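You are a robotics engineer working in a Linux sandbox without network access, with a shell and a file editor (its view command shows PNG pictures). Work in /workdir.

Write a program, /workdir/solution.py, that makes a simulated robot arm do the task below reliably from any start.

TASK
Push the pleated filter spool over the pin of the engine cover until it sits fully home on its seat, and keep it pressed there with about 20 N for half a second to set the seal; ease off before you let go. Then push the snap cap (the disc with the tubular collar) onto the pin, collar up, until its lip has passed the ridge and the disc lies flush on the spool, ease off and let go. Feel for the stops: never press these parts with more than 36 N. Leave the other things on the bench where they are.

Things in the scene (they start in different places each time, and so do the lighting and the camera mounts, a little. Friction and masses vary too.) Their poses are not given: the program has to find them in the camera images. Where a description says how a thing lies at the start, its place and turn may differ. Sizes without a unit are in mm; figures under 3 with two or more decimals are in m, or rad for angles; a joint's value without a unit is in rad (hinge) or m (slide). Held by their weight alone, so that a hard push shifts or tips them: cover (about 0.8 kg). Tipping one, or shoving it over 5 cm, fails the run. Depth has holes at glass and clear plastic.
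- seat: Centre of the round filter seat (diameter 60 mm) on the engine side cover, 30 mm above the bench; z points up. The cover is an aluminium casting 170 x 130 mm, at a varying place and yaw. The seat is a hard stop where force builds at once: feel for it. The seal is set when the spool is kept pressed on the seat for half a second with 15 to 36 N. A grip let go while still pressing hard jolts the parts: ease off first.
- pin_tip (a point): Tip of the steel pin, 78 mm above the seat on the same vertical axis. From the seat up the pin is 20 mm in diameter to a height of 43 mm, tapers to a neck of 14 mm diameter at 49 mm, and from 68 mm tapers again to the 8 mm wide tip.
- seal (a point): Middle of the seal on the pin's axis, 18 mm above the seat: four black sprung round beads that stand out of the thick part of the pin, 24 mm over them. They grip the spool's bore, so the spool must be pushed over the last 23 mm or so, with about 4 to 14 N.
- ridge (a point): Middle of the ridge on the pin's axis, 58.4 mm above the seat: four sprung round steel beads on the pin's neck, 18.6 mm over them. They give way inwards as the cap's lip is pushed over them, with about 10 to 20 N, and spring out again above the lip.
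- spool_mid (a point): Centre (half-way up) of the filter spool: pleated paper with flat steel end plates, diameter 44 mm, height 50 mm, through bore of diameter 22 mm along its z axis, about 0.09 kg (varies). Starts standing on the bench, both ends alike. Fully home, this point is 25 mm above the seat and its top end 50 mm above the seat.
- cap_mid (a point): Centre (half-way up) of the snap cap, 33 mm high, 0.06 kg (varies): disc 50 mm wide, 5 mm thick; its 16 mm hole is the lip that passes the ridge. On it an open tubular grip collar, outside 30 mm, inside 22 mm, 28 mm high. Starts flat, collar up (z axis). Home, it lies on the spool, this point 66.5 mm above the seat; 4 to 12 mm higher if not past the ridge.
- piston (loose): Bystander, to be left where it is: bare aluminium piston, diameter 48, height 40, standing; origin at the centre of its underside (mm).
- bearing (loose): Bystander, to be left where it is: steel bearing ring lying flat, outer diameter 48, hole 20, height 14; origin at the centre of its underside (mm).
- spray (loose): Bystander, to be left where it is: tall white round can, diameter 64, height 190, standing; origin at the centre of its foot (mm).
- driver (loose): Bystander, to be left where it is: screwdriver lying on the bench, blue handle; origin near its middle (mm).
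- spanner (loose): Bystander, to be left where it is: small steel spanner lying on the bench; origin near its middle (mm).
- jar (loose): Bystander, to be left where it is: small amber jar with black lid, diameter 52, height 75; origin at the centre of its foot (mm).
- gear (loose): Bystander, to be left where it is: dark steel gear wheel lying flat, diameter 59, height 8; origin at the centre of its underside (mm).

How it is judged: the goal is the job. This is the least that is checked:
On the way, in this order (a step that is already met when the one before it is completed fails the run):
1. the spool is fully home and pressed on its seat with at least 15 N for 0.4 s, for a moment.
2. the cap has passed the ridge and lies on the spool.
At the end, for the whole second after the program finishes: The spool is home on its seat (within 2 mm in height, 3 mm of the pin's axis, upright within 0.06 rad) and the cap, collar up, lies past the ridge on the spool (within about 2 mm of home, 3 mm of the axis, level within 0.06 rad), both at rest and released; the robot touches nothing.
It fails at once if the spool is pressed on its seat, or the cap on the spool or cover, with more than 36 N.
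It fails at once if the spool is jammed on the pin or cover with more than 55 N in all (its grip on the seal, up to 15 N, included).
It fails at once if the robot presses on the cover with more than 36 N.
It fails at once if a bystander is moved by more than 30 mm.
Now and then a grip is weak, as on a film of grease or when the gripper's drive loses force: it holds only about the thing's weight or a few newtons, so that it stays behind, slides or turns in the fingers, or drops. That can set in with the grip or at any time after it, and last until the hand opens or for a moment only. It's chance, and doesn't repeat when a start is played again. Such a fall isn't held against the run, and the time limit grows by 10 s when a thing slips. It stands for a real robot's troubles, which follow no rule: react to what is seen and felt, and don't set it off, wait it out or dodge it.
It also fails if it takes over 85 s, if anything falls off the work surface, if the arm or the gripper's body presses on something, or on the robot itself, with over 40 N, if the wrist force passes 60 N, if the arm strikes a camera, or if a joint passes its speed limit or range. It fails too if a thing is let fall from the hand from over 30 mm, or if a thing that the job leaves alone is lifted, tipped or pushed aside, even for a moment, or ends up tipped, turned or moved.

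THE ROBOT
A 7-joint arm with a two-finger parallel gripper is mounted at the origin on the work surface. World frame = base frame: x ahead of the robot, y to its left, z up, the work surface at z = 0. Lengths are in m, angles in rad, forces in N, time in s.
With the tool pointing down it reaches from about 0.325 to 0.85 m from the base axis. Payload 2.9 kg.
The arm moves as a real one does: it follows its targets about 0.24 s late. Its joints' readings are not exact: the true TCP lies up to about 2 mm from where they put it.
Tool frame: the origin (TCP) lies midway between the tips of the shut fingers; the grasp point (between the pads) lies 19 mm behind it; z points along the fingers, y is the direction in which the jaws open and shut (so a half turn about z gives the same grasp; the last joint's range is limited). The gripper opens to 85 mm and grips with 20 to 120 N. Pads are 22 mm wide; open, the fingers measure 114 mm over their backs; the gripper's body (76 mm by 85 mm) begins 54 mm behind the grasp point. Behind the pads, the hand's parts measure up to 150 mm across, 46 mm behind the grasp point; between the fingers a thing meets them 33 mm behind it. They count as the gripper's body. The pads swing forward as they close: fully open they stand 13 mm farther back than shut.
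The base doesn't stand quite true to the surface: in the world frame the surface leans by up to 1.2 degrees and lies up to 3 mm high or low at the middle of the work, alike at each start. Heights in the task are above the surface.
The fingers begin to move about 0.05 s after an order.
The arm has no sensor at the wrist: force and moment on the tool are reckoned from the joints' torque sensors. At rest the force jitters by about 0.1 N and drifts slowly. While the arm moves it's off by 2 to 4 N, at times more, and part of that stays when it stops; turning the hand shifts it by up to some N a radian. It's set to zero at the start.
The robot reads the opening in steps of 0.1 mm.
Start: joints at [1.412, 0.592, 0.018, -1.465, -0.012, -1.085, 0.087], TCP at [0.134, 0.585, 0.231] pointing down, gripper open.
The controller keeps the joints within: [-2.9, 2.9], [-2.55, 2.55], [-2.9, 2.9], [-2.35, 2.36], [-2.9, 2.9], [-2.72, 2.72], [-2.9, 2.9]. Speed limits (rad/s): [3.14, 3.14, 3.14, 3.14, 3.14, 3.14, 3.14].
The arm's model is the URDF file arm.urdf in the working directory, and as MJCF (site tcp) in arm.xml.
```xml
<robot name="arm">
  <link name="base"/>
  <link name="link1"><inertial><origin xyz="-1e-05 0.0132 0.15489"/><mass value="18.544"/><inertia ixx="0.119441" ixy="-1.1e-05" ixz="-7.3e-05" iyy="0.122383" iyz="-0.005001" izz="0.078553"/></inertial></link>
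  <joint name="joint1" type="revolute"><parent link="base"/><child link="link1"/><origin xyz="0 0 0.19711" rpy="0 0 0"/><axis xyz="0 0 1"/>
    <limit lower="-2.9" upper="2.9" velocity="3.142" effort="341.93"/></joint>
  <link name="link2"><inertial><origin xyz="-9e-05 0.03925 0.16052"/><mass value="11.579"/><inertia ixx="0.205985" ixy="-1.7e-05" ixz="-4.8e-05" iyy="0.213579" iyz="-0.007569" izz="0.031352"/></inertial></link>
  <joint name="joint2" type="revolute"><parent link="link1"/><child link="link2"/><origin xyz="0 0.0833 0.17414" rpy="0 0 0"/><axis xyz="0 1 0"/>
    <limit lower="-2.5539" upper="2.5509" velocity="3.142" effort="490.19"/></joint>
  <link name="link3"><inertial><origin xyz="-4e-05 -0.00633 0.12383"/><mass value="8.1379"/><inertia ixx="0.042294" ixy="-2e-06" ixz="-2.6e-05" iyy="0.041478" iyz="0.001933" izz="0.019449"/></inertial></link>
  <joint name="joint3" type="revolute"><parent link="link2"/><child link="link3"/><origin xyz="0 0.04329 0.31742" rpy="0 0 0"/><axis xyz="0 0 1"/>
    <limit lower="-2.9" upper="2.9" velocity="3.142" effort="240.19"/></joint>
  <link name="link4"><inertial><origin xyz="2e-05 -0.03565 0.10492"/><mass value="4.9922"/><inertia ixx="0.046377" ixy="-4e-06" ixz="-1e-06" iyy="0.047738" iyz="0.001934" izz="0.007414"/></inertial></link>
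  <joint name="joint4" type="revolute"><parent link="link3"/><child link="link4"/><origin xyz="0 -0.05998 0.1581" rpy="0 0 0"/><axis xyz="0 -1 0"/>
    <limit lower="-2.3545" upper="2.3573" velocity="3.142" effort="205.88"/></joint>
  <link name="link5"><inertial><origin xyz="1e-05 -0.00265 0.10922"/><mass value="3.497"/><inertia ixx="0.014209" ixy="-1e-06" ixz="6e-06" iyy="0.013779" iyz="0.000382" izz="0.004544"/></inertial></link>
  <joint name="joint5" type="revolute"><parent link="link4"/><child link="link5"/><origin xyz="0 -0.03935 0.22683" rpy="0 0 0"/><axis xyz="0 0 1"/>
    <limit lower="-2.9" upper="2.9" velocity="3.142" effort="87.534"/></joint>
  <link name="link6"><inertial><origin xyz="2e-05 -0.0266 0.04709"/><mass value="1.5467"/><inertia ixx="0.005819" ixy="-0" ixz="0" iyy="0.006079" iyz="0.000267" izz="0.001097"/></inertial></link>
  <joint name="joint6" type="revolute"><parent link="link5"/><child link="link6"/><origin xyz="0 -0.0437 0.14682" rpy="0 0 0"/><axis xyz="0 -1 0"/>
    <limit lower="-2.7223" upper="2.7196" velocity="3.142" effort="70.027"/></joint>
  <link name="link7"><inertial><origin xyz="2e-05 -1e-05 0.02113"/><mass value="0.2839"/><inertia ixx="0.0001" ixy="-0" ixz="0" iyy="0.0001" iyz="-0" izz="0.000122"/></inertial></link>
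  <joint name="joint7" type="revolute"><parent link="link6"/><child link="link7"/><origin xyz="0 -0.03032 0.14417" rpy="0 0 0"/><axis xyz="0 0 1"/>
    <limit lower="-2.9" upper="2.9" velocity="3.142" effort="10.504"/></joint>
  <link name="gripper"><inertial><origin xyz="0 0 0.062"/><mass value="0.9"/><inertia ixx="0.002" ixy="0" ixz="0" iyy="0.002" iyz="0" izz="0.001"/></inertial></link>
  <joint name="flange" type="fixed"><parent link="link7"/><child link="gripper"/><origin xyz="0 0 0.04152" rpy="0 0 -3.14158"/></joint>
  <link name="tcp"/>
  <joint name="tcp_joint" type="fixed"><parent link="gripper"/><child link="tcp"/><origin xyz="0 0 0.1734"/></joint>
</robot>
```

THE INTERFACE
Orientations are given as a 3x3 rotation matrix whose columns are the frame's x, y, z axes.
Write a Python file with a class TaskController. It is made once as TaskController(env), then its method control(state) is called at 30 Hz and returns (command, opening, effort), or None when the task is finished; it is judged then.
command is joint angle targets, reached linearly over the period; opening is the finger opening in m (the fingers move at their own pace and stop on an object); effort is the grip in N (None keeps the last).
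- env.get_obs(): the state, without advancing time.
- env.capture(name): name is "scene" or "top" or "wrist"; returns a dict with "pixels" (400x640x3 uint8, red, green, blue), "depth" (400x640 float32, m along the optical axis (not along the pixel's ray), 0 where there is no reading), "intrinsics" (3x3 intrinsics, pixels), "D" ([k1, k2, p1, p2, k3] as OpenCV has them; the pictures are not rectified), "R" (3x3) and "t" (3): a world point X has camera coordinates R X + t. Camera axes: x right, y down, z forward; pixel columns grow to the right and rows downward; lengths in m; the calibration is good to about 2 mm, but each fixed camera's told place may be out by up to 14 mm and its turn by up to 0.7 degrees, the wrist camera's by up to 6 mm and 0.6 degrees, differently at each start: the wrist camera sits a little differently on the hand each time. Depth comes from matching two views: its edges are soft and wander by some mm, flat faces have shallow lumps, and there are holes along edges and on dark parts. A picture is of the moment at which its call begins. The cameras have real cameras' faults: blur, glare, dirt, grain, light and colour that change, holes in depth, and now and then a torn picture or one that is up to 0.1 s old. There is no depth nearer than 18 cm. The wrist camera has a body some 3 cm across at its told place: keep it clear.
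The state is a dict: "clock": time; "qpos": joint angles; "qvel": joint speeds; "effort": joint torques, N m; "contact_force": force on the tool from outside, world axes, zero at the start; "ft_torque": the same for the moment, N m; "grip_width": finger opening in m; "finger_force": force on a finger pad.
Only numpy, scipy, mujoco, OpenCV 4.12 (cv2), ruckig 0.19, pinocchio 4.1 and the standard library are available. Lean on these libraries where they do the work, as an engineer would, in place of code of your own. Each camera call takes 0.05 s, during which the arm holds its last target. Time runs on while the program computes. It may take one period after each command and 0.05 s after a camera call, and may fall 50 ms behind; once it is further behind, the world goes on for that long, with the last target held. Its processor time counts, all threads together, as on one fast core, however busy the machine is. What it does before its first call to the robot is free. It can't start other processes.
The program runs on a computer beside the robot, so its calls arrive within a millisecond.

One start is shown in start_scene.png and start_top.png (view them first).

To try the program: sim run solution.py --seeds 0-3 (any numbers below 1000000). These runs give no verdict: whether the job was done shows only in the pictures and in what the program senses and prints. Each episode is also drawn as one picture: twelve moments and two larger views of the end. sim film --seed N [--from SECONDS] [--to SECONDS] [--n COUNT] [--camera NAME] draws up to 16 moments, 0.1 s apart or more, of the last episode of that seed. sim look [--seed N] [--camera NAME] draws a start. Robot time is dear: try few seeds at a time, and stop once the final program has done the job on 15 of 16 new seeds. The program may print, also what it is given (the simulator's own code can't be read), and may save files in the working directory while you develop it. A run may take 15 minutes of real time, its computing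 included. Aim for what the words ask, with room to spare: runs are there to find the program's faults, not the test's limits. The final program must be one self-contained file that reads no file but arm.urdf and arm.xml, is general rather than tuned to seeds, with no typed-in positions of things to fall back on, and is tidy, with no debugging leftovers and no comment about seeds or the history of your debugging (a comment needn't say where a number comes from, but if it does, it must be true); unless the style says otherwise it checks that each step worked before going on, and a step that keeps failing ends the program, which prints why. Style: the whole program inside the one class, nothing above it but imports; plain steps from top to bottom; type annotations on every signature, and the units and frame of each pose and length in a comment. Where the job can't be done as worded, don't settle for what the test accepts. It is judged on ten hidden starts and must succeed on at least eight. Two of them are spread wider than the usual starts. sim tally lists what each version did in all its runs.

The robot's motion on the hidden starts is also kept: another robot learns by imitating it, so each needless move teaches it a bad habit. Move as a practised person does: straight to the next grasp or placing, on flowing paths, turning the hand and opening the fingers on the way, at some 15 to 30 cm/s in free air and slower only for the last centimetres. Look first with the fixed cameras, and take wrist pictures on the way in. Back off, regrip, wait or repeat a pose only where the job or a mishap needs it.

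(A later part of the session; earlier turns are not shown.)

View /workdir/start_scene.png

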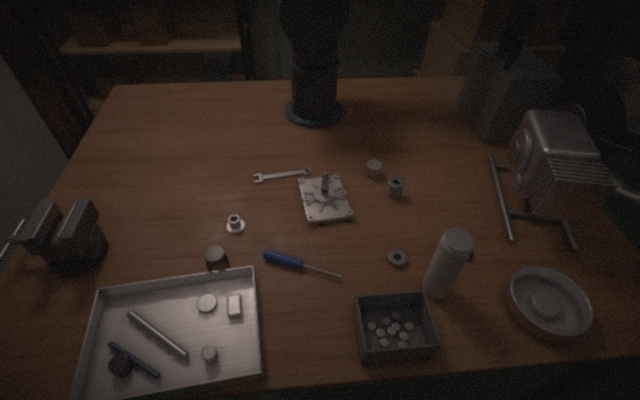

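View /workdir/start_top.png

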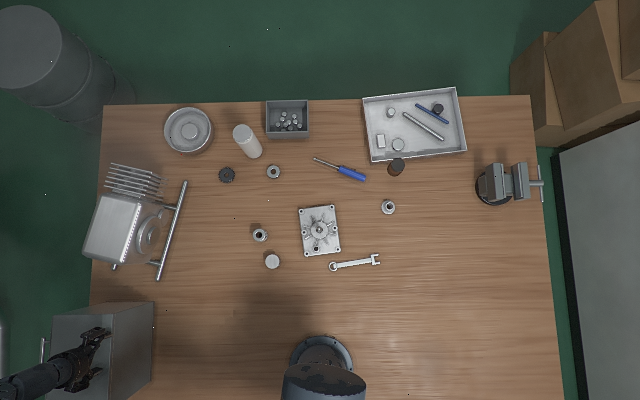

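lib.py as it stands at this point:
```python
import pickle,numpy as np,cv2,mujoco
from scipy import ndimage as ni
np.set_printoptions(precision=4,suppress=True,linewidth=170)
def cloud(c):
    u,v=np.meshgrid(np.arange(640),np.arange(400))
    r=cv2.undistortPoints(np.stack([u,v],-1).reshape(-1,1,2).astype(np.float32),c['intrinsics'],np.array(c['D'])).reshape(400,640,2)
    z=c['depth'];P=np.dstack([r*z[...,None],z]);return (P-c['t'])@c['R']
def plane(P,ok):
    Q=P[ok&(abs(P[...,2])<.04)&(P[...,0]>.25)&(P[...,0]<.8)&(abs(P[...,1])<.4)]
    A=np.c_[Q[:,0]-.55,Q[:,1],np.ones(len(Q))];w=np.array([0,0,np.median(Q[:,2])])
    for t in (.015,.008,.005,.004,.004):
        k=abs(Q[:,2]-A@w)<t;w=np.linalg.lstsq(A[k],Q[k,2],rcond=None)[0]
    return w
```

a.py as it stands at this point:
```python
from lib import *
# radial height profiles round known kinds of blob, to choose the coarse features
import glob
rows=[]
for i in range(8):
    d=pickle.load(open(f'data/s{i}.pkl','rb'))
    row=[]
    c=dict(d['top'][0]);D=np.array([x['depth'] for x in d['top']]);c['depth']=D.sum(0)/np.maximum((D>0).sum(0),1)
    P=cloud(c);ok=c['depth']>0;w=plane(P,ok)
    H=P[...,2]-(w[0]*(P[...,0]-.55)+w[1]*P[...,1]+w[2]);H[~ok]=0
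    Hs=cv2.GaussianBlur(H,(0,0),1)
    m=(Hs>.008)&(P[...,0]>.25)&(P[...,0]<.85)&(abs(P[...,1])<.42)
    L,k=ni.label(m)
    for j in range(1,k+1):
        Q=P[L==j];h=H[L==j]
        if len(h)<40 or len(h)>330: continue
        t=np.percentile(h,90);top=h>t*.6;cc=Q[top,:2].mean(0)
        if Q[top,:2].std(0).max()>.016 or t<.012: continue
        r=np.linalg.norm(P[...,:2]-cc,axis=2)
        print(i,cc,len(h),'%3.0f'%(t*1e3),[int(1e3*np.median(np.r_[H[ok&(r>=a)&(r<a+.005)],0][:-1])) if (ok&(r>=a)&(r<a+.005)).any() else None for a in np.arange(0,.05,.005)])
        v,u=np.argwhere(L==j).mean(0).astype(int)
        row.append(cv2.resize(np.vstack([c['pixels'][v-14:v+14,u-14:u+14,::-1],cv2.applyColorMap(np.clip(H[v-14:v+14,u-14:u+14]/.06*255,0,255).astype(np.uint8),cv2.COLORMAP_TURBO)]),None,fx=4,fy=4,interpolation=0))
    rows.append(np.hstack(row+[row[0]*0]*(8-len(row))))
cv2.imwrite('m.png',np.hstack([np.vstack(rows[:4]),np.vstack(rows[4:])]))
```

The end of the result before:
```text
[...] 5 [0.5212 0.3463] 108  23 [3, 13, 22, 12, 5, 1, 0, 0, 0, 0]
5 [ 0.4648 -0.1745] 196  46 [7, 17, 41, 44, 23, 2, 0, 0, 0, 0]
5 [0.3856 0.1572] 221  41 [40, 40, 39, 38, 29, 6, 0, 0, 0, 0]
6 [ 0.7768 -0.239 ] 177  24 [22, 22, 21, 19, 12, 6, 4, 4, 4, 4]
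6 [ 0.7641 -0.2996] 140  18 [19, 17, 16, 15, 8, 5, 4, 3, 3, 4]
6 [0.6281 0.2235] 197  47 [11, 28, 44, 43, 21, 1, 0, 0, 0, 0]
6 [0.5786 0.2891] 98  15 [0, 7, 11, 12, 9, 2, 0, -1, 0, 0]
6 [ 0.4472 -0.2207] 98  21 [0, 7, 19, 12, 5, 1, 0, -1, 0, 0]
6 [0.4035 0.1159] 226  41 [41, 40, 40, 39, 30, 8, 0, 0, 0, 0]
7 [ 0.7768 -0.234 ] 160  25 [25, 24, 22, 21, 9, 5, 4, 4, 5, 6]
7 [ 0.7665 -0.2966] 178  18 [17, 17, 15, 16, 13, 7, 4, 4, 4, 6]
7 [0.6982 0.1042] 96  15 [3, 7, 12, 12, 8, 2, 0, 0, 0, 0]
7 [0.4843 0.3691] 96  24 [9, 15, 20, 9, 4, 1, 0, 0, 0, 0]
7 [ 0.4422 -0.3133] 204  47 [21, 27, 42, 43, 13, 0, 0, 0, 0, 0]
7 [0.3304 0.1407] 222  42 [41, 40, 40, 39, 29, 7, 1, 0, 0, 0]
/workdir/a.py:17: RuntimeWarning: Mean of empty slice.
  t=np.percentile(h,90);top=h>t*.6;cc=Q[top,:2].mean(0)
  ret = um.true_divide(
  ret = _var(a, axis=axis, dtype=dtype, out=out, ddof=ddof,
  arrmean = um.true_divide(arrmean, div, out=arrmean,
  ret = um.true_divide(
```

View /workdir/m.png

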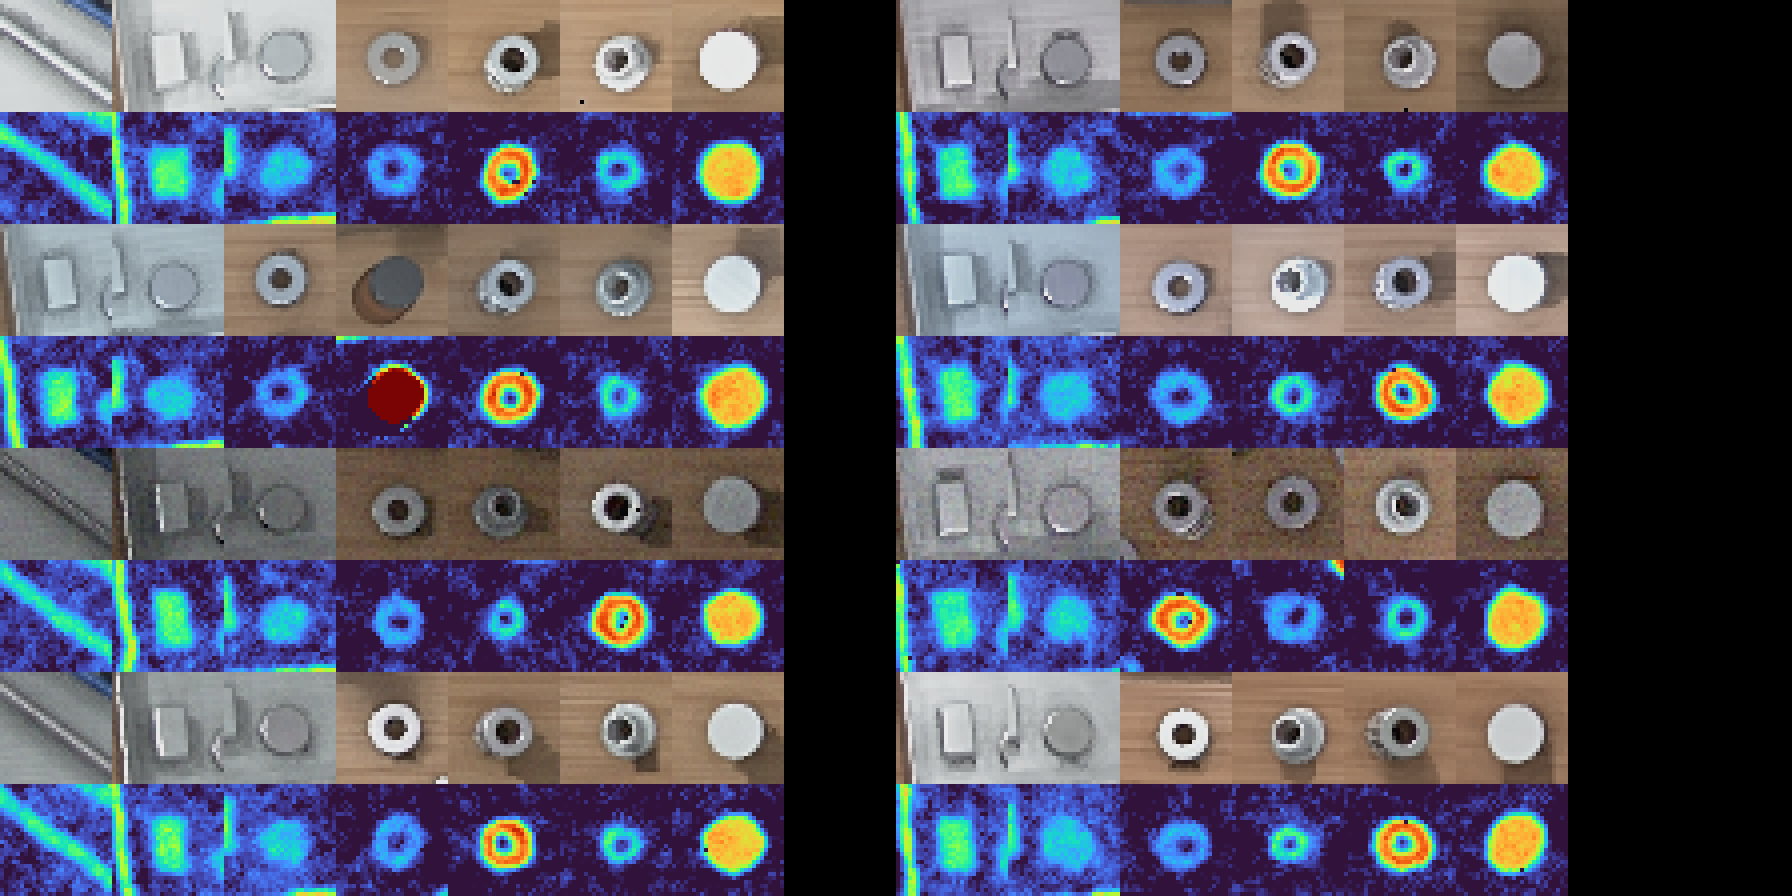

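```bash
cd /workdir; cat > ex.py <<'E'
import numpy as np, cv2, mujoco, ruckig, pickle, os, time
from scipy.spatial.transform import Rotation
class TaskController:
    def __init__(self, env):
        self.env=env
        self.model=mujoco.MjModel.from_xml_path('arm.xml'); self.data=mujoco.MjData(self.model)
        self.rays={}
        self.lean=np.eye(3); self.origin=np.zeros(3)
        self.opening=.085; self.effort=60.
        self.log=[];self.pics=[];self.tag=''
        self.steps=self.job()
    def control(self,s):
        self.state=s
        try: next(self.steps)
        except StopIteration:
            n=f'/workdir/data/ex_{os.getpid()}.pkl';pickle.dump(dict(log=self.log,pics=self.pics,lean=self.lean,origin=self.origin,found=self.found),open(n,'wb'));print(n);return None
        self.otg.update(self.inp,self.out); self.out.pass_to_input(self.inp)
        self.pose=np.array(self.out.new_position)
        self.q=self.ik(self.pose)
        self.log.append(dict(s,tag=self.tag,cmd=self.pose.copy(),tcp=self.fk(s['qpos'])[0],q=self.q.copy()))
        return self.q,self.opening,self.effort
    def fk(self,q):
        self.data.qpos[:]=q;mujoco.mj_kinematics(self.model,self.data)
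        return self.lean.T@(self.data.site_xpos[0]-self.origin), self.lean.T@self.data.site_xmat[0].reshape(3,3)
    def rot(self,pose):
        return Rotation.from_euler('ZYX',pose[3:]).as_matrix()@np.diag([1.,-1,-1])
    def ik(self,pose):
        q=self.q.copy();R=self.rot(pose);J=np.zeros((6,7))
        for i in range(4):
            p,Rq=self.fk(q);mujoco.mj_comPos(self.model,self.data);mujoco.mj_jacSite(self.model,self.data,J[:3],J[3:],0)
            e=np.r_[self.lean@(pose[:3]-p),self.lean@Rotation.from_matrix(R@Rq.T).as_rotvec()]
            Ji=J.T@np.linalg.inv(J@J.T+1e-6*np.eye(6))
            q+=Ji@e
            if i==0: 
                z=np.zeros(7);z[2]=-.05*q[2];q+=z-Ji@J@z
        return q
    def aim(self,pose,speed,acc=.8):
        d=np.abs(np.array(pose[:3])-self.pose[:3]);d=np.maximum(d/max(np.linalg.norm(d),1e-9),.4)
        self.inp.target_position=list(pose);self.inp.max_velocity=list(speed*d)+[1.2]*3
        self.inp.max_acceleration=[acc]*3+[3.]*3;self.inp.max_jerk=[5.]*3+[20.]*3
    def move(self,pose,speed,blend=1e-5,every=0):
        self.aim(pose,speed);k=0
        while np.linalg.norm(self.pose[:3]-pose[:3])>blend:
            k+=1
            if every and k%every==0: self.snap()
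            yield
    def wait(self,t):
        for _ in range(round(t*30)): yield
    def snap(self,name='wrist'):
        s=self.env.get_obs();c=self.env.capture(name);self.pics.append(dict(c,tag=self.tag,s=s,name=name))
    def survey(self,name):
        cs=[self.env.capture(name) for _ in range(3)];c=cs[0]
        D=np.array([x['depth'] for x in cs]);z=D.sum(0)/np.maximum((D>0).sum(0),1)
        uv=np.mgrid[:400,:640][::-1].reshape(2,-1).T.astype(np.float32)
        r=cv2.undistortPoints(uv[:,None],c['intrinsics'],np.array(c['D'])).reshape(400,640,2)
        P=(np.dstack([r*z[...,None],z])-c['t'])@c['R'];ok=z>0
        Q=P[ok&(abs(P[...,2])<.04)&(P[...,0]>.25)&(P[...,0]<.8)&(abs(P[...,1])<.4)][::3]
        A=np.c_[Q[:,:2],np.ones(len(Q))];w=np.array([0,0,np.median(Q[:,2])])
        for t in (.015,.008,.005,.004):
            k=abs(Q[:,2]-A@w)<t;w=np.linalg.lstsq(A[k],Q[k,2],rcond=None)[0]
        H=np.where(ok,P[...,2]-P[...,:2]@w[:2]-w[2],0).astype(np.float32)
        return c,w,H
    def find(self,c,w,H,h,prof):
        X,Y=np.meshgrid(np.arange(.2,.9,.002),np.arange(-.55,.55,.002),indexing='ij')
        C=np.dstack([X,Y,w[0]*X+w[1]*Y+w[2]+h])@c['R'].T+c['t'];uv=((C/C[...,2:])@c['intrinsics'].T).astype(np.float32)
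        G=cv2.remap(H,uv[...,0],uv[...,1],cv2.INTER_LINEAR)
        r=np.hypot(*np.mgrid[-16:17,-16:17])*2
        T=np.interp(r,np.arange(len(prof))*5+2.5,prof).astype(np.float32)/1e3
        S=cv2.matchTemplate(G,T,cv2.TM_SQDIFF);i,j=np.unravel_index(S.argmin(),S.shape)
        print(X[i+16,j+16],Y[i+16,j+16],np.sqrt(S.min()/T.size))
        return np.array([X[i+16,j+16],Y[i+16,j+16]])
    def job(self):
        c,w,H=self.survey('top');_,w2,_=self.survey('scene')
        spool=self.find(c,w,H,.045,[12,20,42,44,21,2,0]);cap=self.find(c,w,H,.02,[4,12,19,11,4,1,0]);pin=self.find(c,w,H,.06,[90,75,48,33,30,29,25])
        self.found=dict(spool=spool,cap=cap,pin=pin)
        s=(w+w2)[:2]/2;self.lean=Rotation.from_rotvec([s[1],-s[0],0]).as_matrix();self.origin=np.array([0,0,-s[0]*.53])
        self.q=self.state['qpos'].copy();p,R=self.fk(self.q)
        self.pose=np.r_[p,Rotation.from_matrix(R@np.diag([1.,-1,-1])).as_euler('ZYX')]
        self.otg=ruckig.Ruckig(6,1/30);self.inp=ruckig.InputParameter(6);self.out=ruckig.OutputParameter(6)
        self.inp.current_position=list(self.pose);self.inp.synchronization=ruckig.Synchronization.Phase
        P=lambda xy,z,yaw=0.:np.r_[xy,z,yaw,0,0]
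        self.tag='leave'
        yield from self.move(np.r_[p+[0,-.02,.04],self.pose[3:]],.2,.025)
        yield from self.move(P([.3,.33],.27,.8),.3,.09)
        for name,xy,zg,zi in (('spool',spool,.018,.135),('cap',cap,.016,.135)):
            self.tag=name+'_go'
            yield from self.move(P(xy,.14),.28,every=10)
            yield from self.wait(.6);self.tag=name+'_14';self.snap();yield;self.snap()
            self.tag=name+'_down'
            yield from self.move(P(xy,.08),.15)
            yield from self.wait(.6);self.tag=name+'_08';self.snap();yield;self.snap()
            # depth-only correction
            c=self.pics[-1];z=c['depth'];K=c['intrinsics'];v,u=np.mgrid[:400,:640]
            W=(np.dstack([(u-K[0,2])/K[0,0]*z,(v-K[1,2])/K[1,1]*z,z])-c['t'])@c['R'];B=(W-self.origin)@self.lean
            c=self.pics[-3];z=c['depth']
            W=(np.dstack([(u-K[0,2])/K[0,0]*z,(v-K[1,2])/K[1,1]*z,z])-c['t'])@c['R'];B=(W-self.origin)@self.lean
            B=B[(z>0)&(np.linalg.norm(B[...,:2]-xy,axis=2)<.055)];b=np.percentile(B[:,2],30);top=B[B[:,2]>b+(.042 if name=='spool' else .024)]
            xy=np.percentile(top[:,:2],[3,97],axis=0).mean(0);print(name,xy,b,len(top))
            yield from self.move(P(xy,zg),.08)
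            yield from self.wait(.5);self.tag=name+'_at';self.snap()
            self.opening=0.
            yield from self.wait(1.2);self.tag=name+'_held';self.snap();print(self.state['grip_width'],self.state['finger_force'])
            yield from self.move(P(xy,.15),.2,.03,every=10)
            self.tag=name+'_carry'
            yield from self.move(P(pin-[.04,0],.15),.25,every=10)
            yield from self.wait(.6);self.tag=name+'_pin4';self.snap()
            yield from self.move(P(pin,.15),.25)
            yield from self.wait(.6);self.tag=name+'_pin0';self.snap();self.snap('top');self.snap('scene')
            yield from self.move(P(xy,.15),.25,.03)
            yield from self.move(P(xy,zg+.004),.15)
            yield from self.wait(.6);self.tag=name+'_press';f0=self.state['contact_force'][2]
            self.aim(P(xy,zg-.006),.004)
            while self.state['contact_force'][2]-f0<12 and self.pose[2]>zg-.0059: yield
            self.aim(self.pose,.004);yield from self.wait(1.)
            yield from self.move(P(xy,zg+.0005),.01);yield from self.wait(.4)
            self.opening=.085;self.tag='open'
            yield from self.wait(.6)
            yield from self.move(P(xy,.14),.2,.03)
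E
sim run ex.py --seeds 1-2
```

```text
seed 1: stopped at 40.25 s: the program stopped with an error, or used up its computing time (40.25 s)
  peaks (forces smoothed over 0.04 s; joint_speed as a share of its limit): {'wrist_N': 26.96, 'joint_speed': 0.24}
  printed:
    Traceback (most recent call last):
      File "/workdir/ex.py", line 14, in control
        try: next(self.steps)
             ~~~~^^^^^^^^^^^^
    StopIteration
    
    During handling of the above exception, another exception occurred:
    
    Traceback (most recent call last):
      File "/workdir/ex.py", line 16, in control
        n=f'/workdir/data/ex_{os.getpid()}.pkl';pickle.dump(dict(log=self.log,pics=self.pics,lean=self.lean,origin=self.origin,found=self.found),open(n,'wb'));print(n);return None
                                                ~~~~~~~~~~~^^^^^^^^^^^^^^^^^^^^^^^^^^^^^^^^^^^^^^^^^^^^^^^^^^^^^^^^^^^^^^^^^^^^^^^^^^^^^^^^^^^^^^^^^^^^^^^^^^^
    OSError: [Errno 27] File too large
    0.5260000000000002 -0.21599999999999975 0.0056724614
    0.4420000000000002 0.23600000000000065 0.0023201588
    0.5660000000000003 0.12800000000000056 0.0061772363
    spool [ 0.53346322 -0.23107068] 0.003365536883673591 1348
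    0.042074 61.2397525459528
    cap [0.44826179 0.22009769] 3.794298447558344e-05 382
    0.027359 60.019535422325134
seed 2: stopped at 26.52 s: the force at the wrist passed 60 N (26.52 s)
  peaks (forces smoothed over 0.04 s; joint_speed as a share of its limit): {'wrist_N': 61.43, 'joint_speed': 0.16}
  printed:
    0.5100000000000002 0.2880000000000007 0.004717303
    0.6480000000000004 -0.18199999999999972 0.002353572
    0.5820000000000003 0.03800000000000048 0.006126577
    spool [0.49559465 0.28442557] -0.0018778092261249604 1275
    0.041638 63.32335847429931
    cap [ 0.65871152 -0.19050336] 0.0003888236593872015 534
seed 1 drawn, picture: /workdir/pics/film_10_1.png
seed 2 drawn, picture: /workdir/pics/film_10_2.png
2 run
```

View /workdir/pics/film_10_2.png

```bash
cd /workdir; ls -la data; ulimit -a | grep file
```

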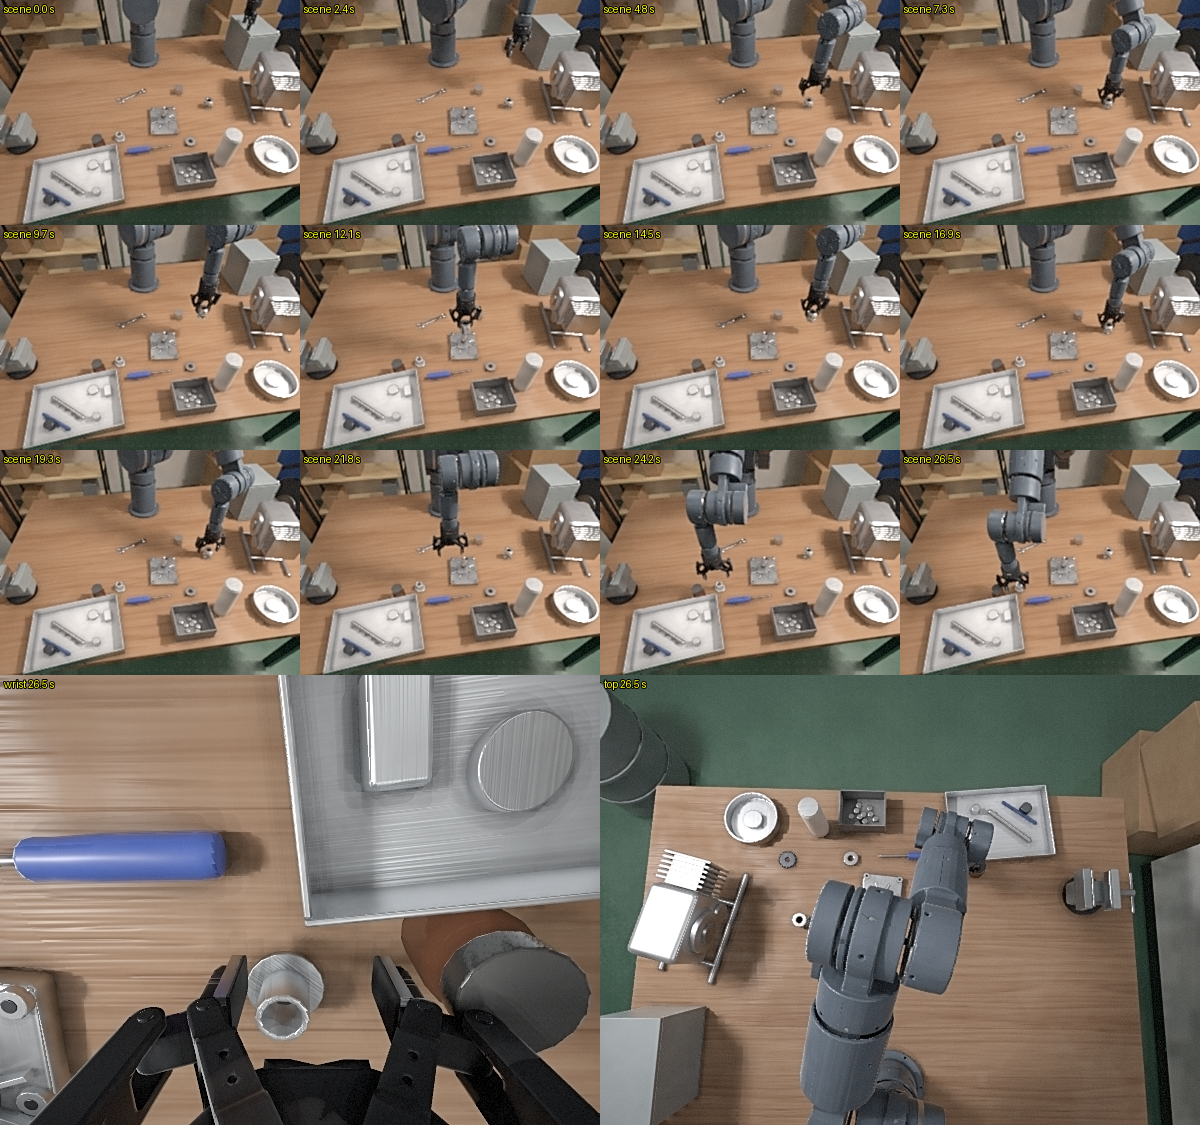

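```text
total 163592
drwxr-xr-x 2 agent agent     4096 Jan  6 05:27 .
drwxr-xr-x 4 agent agent     4096 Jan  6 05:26 ..
-rw-r--r-- 1 agent agent 67108864 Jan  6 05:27 ex_4182.pkl
-rw-r--r-- 1 agent agent 12547837 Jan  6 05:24 s0.pkl
-rw-r--r-- 1 agent agent 12547837 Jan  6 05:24 s1.pkl
-rw-r--r-- 1 agent agent 12547837 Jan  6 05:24 s2.pkl
-rw-r--r-- 1 agent agent 12547837 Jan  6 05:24 s3.pkl
-rw-r--r-- 1 agent agent 12547837 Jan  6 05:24 s4.pkl
-rw-r--r-- 1 agent agent 12547837 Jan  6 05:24 s5.pkl
-rw-r--r-- 1 agent agent 12547837 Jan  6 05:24 s6.pkl
-rw-r--r-- 1 agent agent 12547837 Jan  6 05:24 s7.pkl
core file size              (blocks, -c) 0
file size                   (blocks, -f) unlimited
open files                          (-n) 20000
file locks                          (-x) unlimited
```

```bash
cd /workdir; cat > a.py <<'E'
from lib import *
u=pickle._Unpickler(open('data/ex_4182.pkl','rb'))
try: u.load()
except Exception as e: print(e)
ds=[v for v in u.memo.values() if isinstance(v,dict)]
log=[d for d in ds if 'cmd' in d];pics=[d for d in ds if 'pixels' in d and 'name' in d]
pickle.dump(dict(log=log,pics=pics),open('data/ex1.pkl','wb'))
print(len(log),[(i,p['tag']) for i,p in enumerate(pics)])
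sel=[p for p in pics if p['tag'] in('spool_14','spool_08','spool_at','spool_pin4','spool_pin0','cap_14','cap_08') and p['name']=='wrist']
seen={};[seen.setdefault(p['tag'],p) for p in sel]
rows=[]
for p in list(seen.values())[:6]:
    P=cloud(p);h=cv2.applyColorMap(np.clip((P[...,2]+.01)/.12*255,0,255).astype(np.uint8),cv2.COLORMAP_TURBO);h[p['depth']==0]=0
    rows.append(np.vstack([p['pixels'][...,::-1],h]))
cv2.imwrite('m.png',np.vstack([np.hstack(rows[:3]),np.hstack(rows[3:6])]))
for l in log[::1]:
    if l['tag'] in('spool_press',): print('%.2f'%l['clock'],l['cmd'][:3]*1e3,l['tcp']*1e3,l['contact_force'],l['grip_width'])
E
python a.py; rm data/ex_4182.pkl
```

View /workdir/m.png

```text

1131 [(0, 'spool_go'), (1, 'spool_go'), (2, 'spool_go'), (3, 'spool_go'), (4, 'spool_go'), (5, 'spool_go'), (6, 'spool_go'), (7, 'spool_go'), (8, 'spool_14'), (9, 'spool_14'), (10, 'spool_08'), (11, 'spool_08'), (12, 'spool_at'), (13, 'spool_held'), (14, 'spool_held'), (15, 'spool_held'), (16, 'spool_carry'), (17, 'spool_carry'), (18, 'spool_carry'), (19, 'spool_carry'), (20, 'spool_carry'), (21, 'spool_pin4'), (22, 'spool_pin0'), (23, 'spool_pin0'), (24, 'spool_pin0'), (25, 'cap_go'), (26, 'cap_go'), (27, 'cap_go'), (28, 'cap_go'), (29, 'cap_go'), (30, 'cap_go'), (31, 'cap_14'), (32, 'cap_14'), (33, 'cap_08'), (34, 'cap_08'), (35, 'cap_at'), (36, 'cap_held')]
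17.95 [ 533.4632 -231.0707   21.9694] [ 533.692  -231.6553   22.5826] [-3.597   1.9425 -0.5471] 0.042074
17.98 [ 533.4632 -231.0707   21.8465] [ 533.5805 -231.5972   22.4473] [-3.8218  2.0788 -0.7361] 0.042074
18.02 [ 533.4632 -231.0707   21.7131] [ 533.5278 -231.5301   22.33  ] [-3.6731  2.1536 -0.6165] 0.042074
18.05 [ 533.4632 -231.0707   21.5798] [ 533.447  -231.5517   22.2425] [-3.5595  2.1438 -0.6444] 0.042074
18.08 [ 533.4632 -231.0707   21.4465] [ 533.3053 -231.6431   22.1634] [-3.675   2.0255 -0.6541] 0.042074
18.12 [ 533.4632 -231.0707   21.3131] [ 533.1907 -231.7342   22.0977] [-3.3842  1.6855 -0.4946] 0.042074
18.15 [ 533.4632 -231.0707   21.1798] [ 533.1138 -231.7827   22.0314] [-3.4465  1.6944 -0.4592] 0.042074
18.18 [ 533.4632 -231.0707   21.0465] [ 533.0533 -231.8055   21.9549] [-3.4562  1.6843 -0.329 ] 0.042074
18.22 [ 533.4632 -231.0707   20.9131] [ 532.9897 -231.838    21.8536] [-3.5124  1.4577 -0.1568] 0.042074
18.25 [ 533.4632 -231.0707   20.7798] [ 532.9104 -231.8829   21.7342] [-3.2728  1.4203 -0.2482] 0.042074
18.28 [ 533.4632 -231.0707   20.6465] [ 532.8267 -231.931    21.6069] [-3.3305  1.4566 -0.0913] 0.042074
18.32 [ 533.4632 -231.0707   20.5131] [ 532.7538 -231.9642   21.4695] [-3.4355  1.1826 -0.2989] 0.042074
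18.35 [ 533.4632 -231.0707   20.3798] [ 532.6852 -231.9855   21.3252] [-3.417   1.3179  0.0048] 0.042074
18.38 [ 533.4632 -231.0707   20.2465] [ 532.6259 -232.0031   21.1773] [-3.6275  1.436   0.0177] 0.042074
18.42 [ 533.4632 -231.0707   20.1131] [ 532.5592 -232.0256   21.0261] [-3.7603  1.3514 -0.0583] 0.042074
18.45 [ 533.4632 -231.0707   19.9798] [ 532.4897 -232.0598   20.8759] [-4.0028  1.2787 -0.0451] 0.042074
18.48 [ 533.4632 -231.0707   19.8465] [ 532.4332 -232.0909   20.734 ] [-3.847   1.2109 -0.1213] 0.042074
18.52 [ 533.4632 -231.0707   19.7131] [ 532.3763 -232.1213   20.5905] [-3.8498  1.3351 -0.0416] 0.042074
18.55 [ 533.4632 -231.0707   19.5798] [ 532.3304 -232.1413   20.4495] [-3.8761  1.2427 -0.1531] 0.042074
18.58 [ 533.4632 -231.0707   19.4465] [ 532.2717 -232.1643   20.3019] [-3.7431  1.2014 -0.3199] 0.042074
18.62 [ 533.4632 -231.0707   19.3131] [ 532.2275 -232.1918   20.1659] [-3.701   1.2899 -0.2522] 0.042074
18.65 [ 533.4632 -231.0707   19.1798] [ 532.1797 -232.2195   20.0253] [-3.6402  1.1963 -0.1485] 0.042074
18.68 [ 533.4632 -231.0707   19.0465] [ 532.1331 -232.2426   19.887 ] [-3.5182  1.1403 -0.1705] 0.042074
18.72 [ 533.4632 -231.0707   18.9131] [ 532.0924 -232.2689   19.7506] [-3.5036  0.963  -0.2613] 0.042074
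18.75 [ 533.4632 -231.0707   18.7798] [ 532.0473 -232.2933   19.6102] [-3.4072  0.847  -0.2687] 0.042074
18.78 [ 533.4632 -231.0707   18.6465] [ 532.0046 -232.3187   19.4688] [-3.6833  1.0139 -0.4873] 0.042074
18.82 [ 533.4632 -231.0707   18.5131] [ 531.9523 -232.3157   19.3341] [-3.6304  0.5959 -0.4366] 0.042074
18.85 [ 533.4632 -231.0707   18.3798] [ 531.9966 -232.0811   19.1942] [-3.3504  0.5643 -0.1825] 0.042074
18.88 [ 533.4632 -231.0707   18.2465] [ 532.1507 -231.6998   19.0397] [-3.4506  0.3626 -0.2144] 0.042074
18.92 [ 533.4632 -231.0707   18.1131] [ 532.3226 -231.3288   18.8825] [-3.3727  0.3411 -0.0598] 0.042074
18.95 [ 533.4632 -231.0707   17.9798] [ 532.3824 -231.1294   18.7409] [-3.7811 -0.3821  3.049 ] 0.042074
18.98 [ 533.4632 -231.0707   17.8465] [ 532.4021 -231.1241   18.7429] [-4.1599 -0.5378  2.4834] 0.042074
19.02 [ 533.4632 -231.0707   17.7131] [ 532.3866 -231.1217   18.7153] [-4.6443 -0.3239  5.1447] 0.042074
19.05 [ 533.4632 -231.0707   17.5798] [ 532.4038 -231.1106   18.6994] [-5.1689 -0.6564  6.8213] 0.042074
19.08 [ 533.4632 -231.0707   17.4465] [ 532.4007 -231.0997   18.6819] [-5.6891 -0.9672  8.4366] 0.042074
19.12 [ 533.4632 -231.0707   17.3131] [ 532.3868 -231.1154   18.6639] [-5.631   0.4952 10.1406] 0.042074
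19.15 [ 533.4632 -231.0707   17.1798] [ 532.3754 -231.125    18.6569] [-5.4125  0.9839 11.1014] 0.042074
19.18 [ 533.4632 -231.0707   17.0773] [ 532.3748 -231.1212   18.6436] [-5.7028  1.2343 12.7469] 0.042074
19.22 [ 533.4632 -231.0707   17.0991] [ 532.375  -231.1247   18.6298] [-5.7695  1.6834 14.3871] 0.042074
19.25 [ 533.4632 -231.0707   17.1524] [ 532.3758 -231.1291   18.6226] [-6.0216  1.8985 16.2013] 0.042074
19.28 [ 533.4632 -231.0707   17.1798] [ 532.3802 -231.1252   18.6096] [-6.2535  2.1403 17.4393] 0.042074
19.32 [ 533.4632 -231.0707   17.1798] [ 532.3754 -231.1318   18.5996] [-6.2813  2.4625 18.869 ] 0.042074
19.35 [ 533.4632 -231.0707   17.1798] [ 532.3779 -231.1313   18.5916] [-6.4407  2.7594 19.9783] 0.042074
19.38 [ 533.4632 -231.0707   17.1798] [ 532.3753 -231.1321   18.5843] [-6.5069  2.7717 20.7455] 0.042074
19.42 [ 533.4632 -231.0707   17.1798] [ 532.3773 -231.1302   18.5795] [-6.5078  2.8335 21.1117] 0.042074
19.45 [ 533.4632 -231.0707   17.1798] [ 532.3748 -231.1331   18.5766] [-6.5175  2.7393 21.5662] 0.042074
19.48 [ 533.4632 -231.0707   17.1798] [ 532.378  -231.1294   18.5762] [-6.5018  2.7347 21.622 ] 0.042074
19.52 [ 533.4632 -231.0707   17.1798] [ 532.3739 -231.1253   18.5718] [-6.5262  2.8075 21.9445] 0.042074
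19.55 [ 533.4632 -231.0707   17.1798] [ 532.3732 -231.1311   18.5719] [-6.4988  2.9446 21.9274] 0.042074
19.58 [ 533.4632 -231.0707   17.1798] [ 532.3738 -231.1273   18.5705] [-6.4565  2.8673 22.1998] 0.042074
19.62 [ 533.4632 -231.0707   17.1798] [ 532.3742 -231.1249   18.5695] [-6.482   2.8997 22.2155] 0.042074
19.65 [ 533.4632 -231.0707   17.1798] [ 532.3747 -231.1238   18.5688] [-6.37    2.8812 22.323 ] 0.042074
19.68 [ 533.4632 -231.0707   17.1798] [ 532.37   -231.1252   18.569 ] [-6.4991  2.8391 22.3695] 0.042074
19.72 [ 533.4632 -231.0707   17.1798] [ 532.3717 -231.129    18.57  ] [-6.4684  2.9064 22.5376] 0.042074
19.75 [ 533.4632 -231.0707   17.1798] [ 532.373  -231.1245   18.567 ] [-6.3724  2.8083 22.5608] 0.042074
19.78 [ 533.4632 -231.0707   17.1798] [ 532.3677 -231.1244   18.5653] [-6.3679  2.76   22.6405] 0.042074
19.82 [ 533.4632 -231.0707   17.1798] [ 532.3678 -231.1223   18.5644] [-6.3024  2.8046 22.6043] 0.042074
19.85 [ 533.4632 -231.0707   17.1798] [ 532.365  -231.1249   18.5657] [-6.221   2.7359 22.6407] 0.042074
19.88 [ 533.4632 -231.0707   17.1798] [ 532.3638 -231.1246   18.5664] [-6.1275  2.7299 22.6465] 0.042074
19.92 [ 533.4632 -231.0707   17.1798] [ 532.3645 -231.1291   18.568 ] [-6.1139  2.6982 22.769 ] 0.042074
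19.95 [ 533.4632 -231.0707   17.1798] [ 532.366  -231.119    18.5645] [-6.0912  2.7282 22.8214] 0.042074
19.98 [ 533.4632 -231.0707   17.1798] [ 532.3637 -231.1247   18.563 ] [-6.0278  2.7329 22.8109] 0.042074
20.02 [ 533.4632 -231.0707   17.1798] [ 532.3632 -231.1237   18.5657] [-5.9896  2.6492 22.7315] 0.042074
20.05 [ 533.4632 -231.0707   17.1798] [ 532.3616 -231.1226   18.5638] [-5.9977  2.6405 22.8278] 0.042074
20.08 [ 533.4632 -231.0707   17.1798] [ 532.3625 -231.1234   18.5661] [-5.9313  2.5719 22.8251] 0.042074
20.12 [ 533.4632 -231.0707   17.1798] [ 532.3619 -231.121    18.5627] [-5.8897  2.6484 22.8564] 0.042074
20.15 [ 533.4632 -231.0707   17.1798] [ 532.362  -231.1211   18.5626] [-5.8707  2.5229 22.8565] 0.042074
20.18 [ 533.4632 -231.0707   17.2107] [ 532.3634 -231.1251   18.5671] [-5.7757  2.4768 22.8452] 0.042074
20.22 [ 533.4632 -231.0707   17.4091] [ 532.3567 -231.1194   18.5633] [-5.7572  2.6087 22.8997] 0.042074
20.25 [ 533.4632 -231.0707   17.7326] [ 532.3623 -231.1201   18.5654] [-5.6397  2.4603 22.9301] 0.042074
20.28 [ 533.4632 -231.0707   18.0659] [ 532.3604 -231.1208   18.5655] [-5.7015  2.4919 22.9016] 0.042074
20.32 [ 533.4632 -231.0707   18.3646] [ 532.3609 -231.1203   18.5652] [-5.6062  2.4868 22.8018] 0.042074
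20.35 [ 533.4632 -231.0707   18.4918] [ 532.3594 -231.1218   18.5649] [-5.4617  2.3683 22.5811] 0.042074
20.38 [ 533.4632 -231.0707   18.5   ] [ 532.3612 -231.1168   18.5649] [-5.2976  2.4152 22.5936] 0.042074
20.42 [ 533.4632 -231.0707   18.5   ] [ 532.3532 -231.122    18.5675] [-5.2657  2.4077 22.2622] 0.042074
20.45 [ 533.4632 -231.0707   18.5   ] [ 532.3584 -231.1171   18.5689] [-5.225   2.3214 21.9997] 0.042074
20.48 [ 533.4632 -231.0707   18.5   ] [ 532.3552 -231.1181   18.5696] [-5.2094  2.245  21.9389] 0.042074
20.52 [ 533.4632 -231.0707   18.5   ] [ 532.3563 -231.1167   18.5707] [-5.2051  2.2311 21.7867] 0.042074
20.55 [ 533.4632 -231.0707   18.5   ] [ 532.3525 -231.1143   18.5717] [-5.0416  2.1226 21.6237] 0.042074
20.58 [ 533.4632 -231.0707   18.5   ] [ 532.3487 -231.1176   18.5684] [-5.0588  2.0819 21.5773] 0.042074
20.62 [ 533.4632 -231.0707   18.5   ] [ 532.35   -231.117    18.5707] [-4.9793  1.9695 21.3719] 0.042074
20.65 [ 533.4632 -231.0707   18.5   ] [ 532.3553 -231.117    18.5752] [-4.8323  1.9667 21.2692] 0.042074
20.68 [ 533.4632 -231.0707   18.5   ] [ 532.3518 -231.1165   18.5749] [-4.7771  1.8995 21.1681] 0.042074
20.72 [ 533.4632 -231.0707   18.5   ] [ 532.3533 -231.1137   18.5779] [-4.7579  1.8168 20.9633] 0.042074
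20.75 [ 533.4632 -231.0707   18.5   ] [ 532.3483 -231.1139   18.5754] [-4.7051  1.7451 20.9049] 0.042074
```

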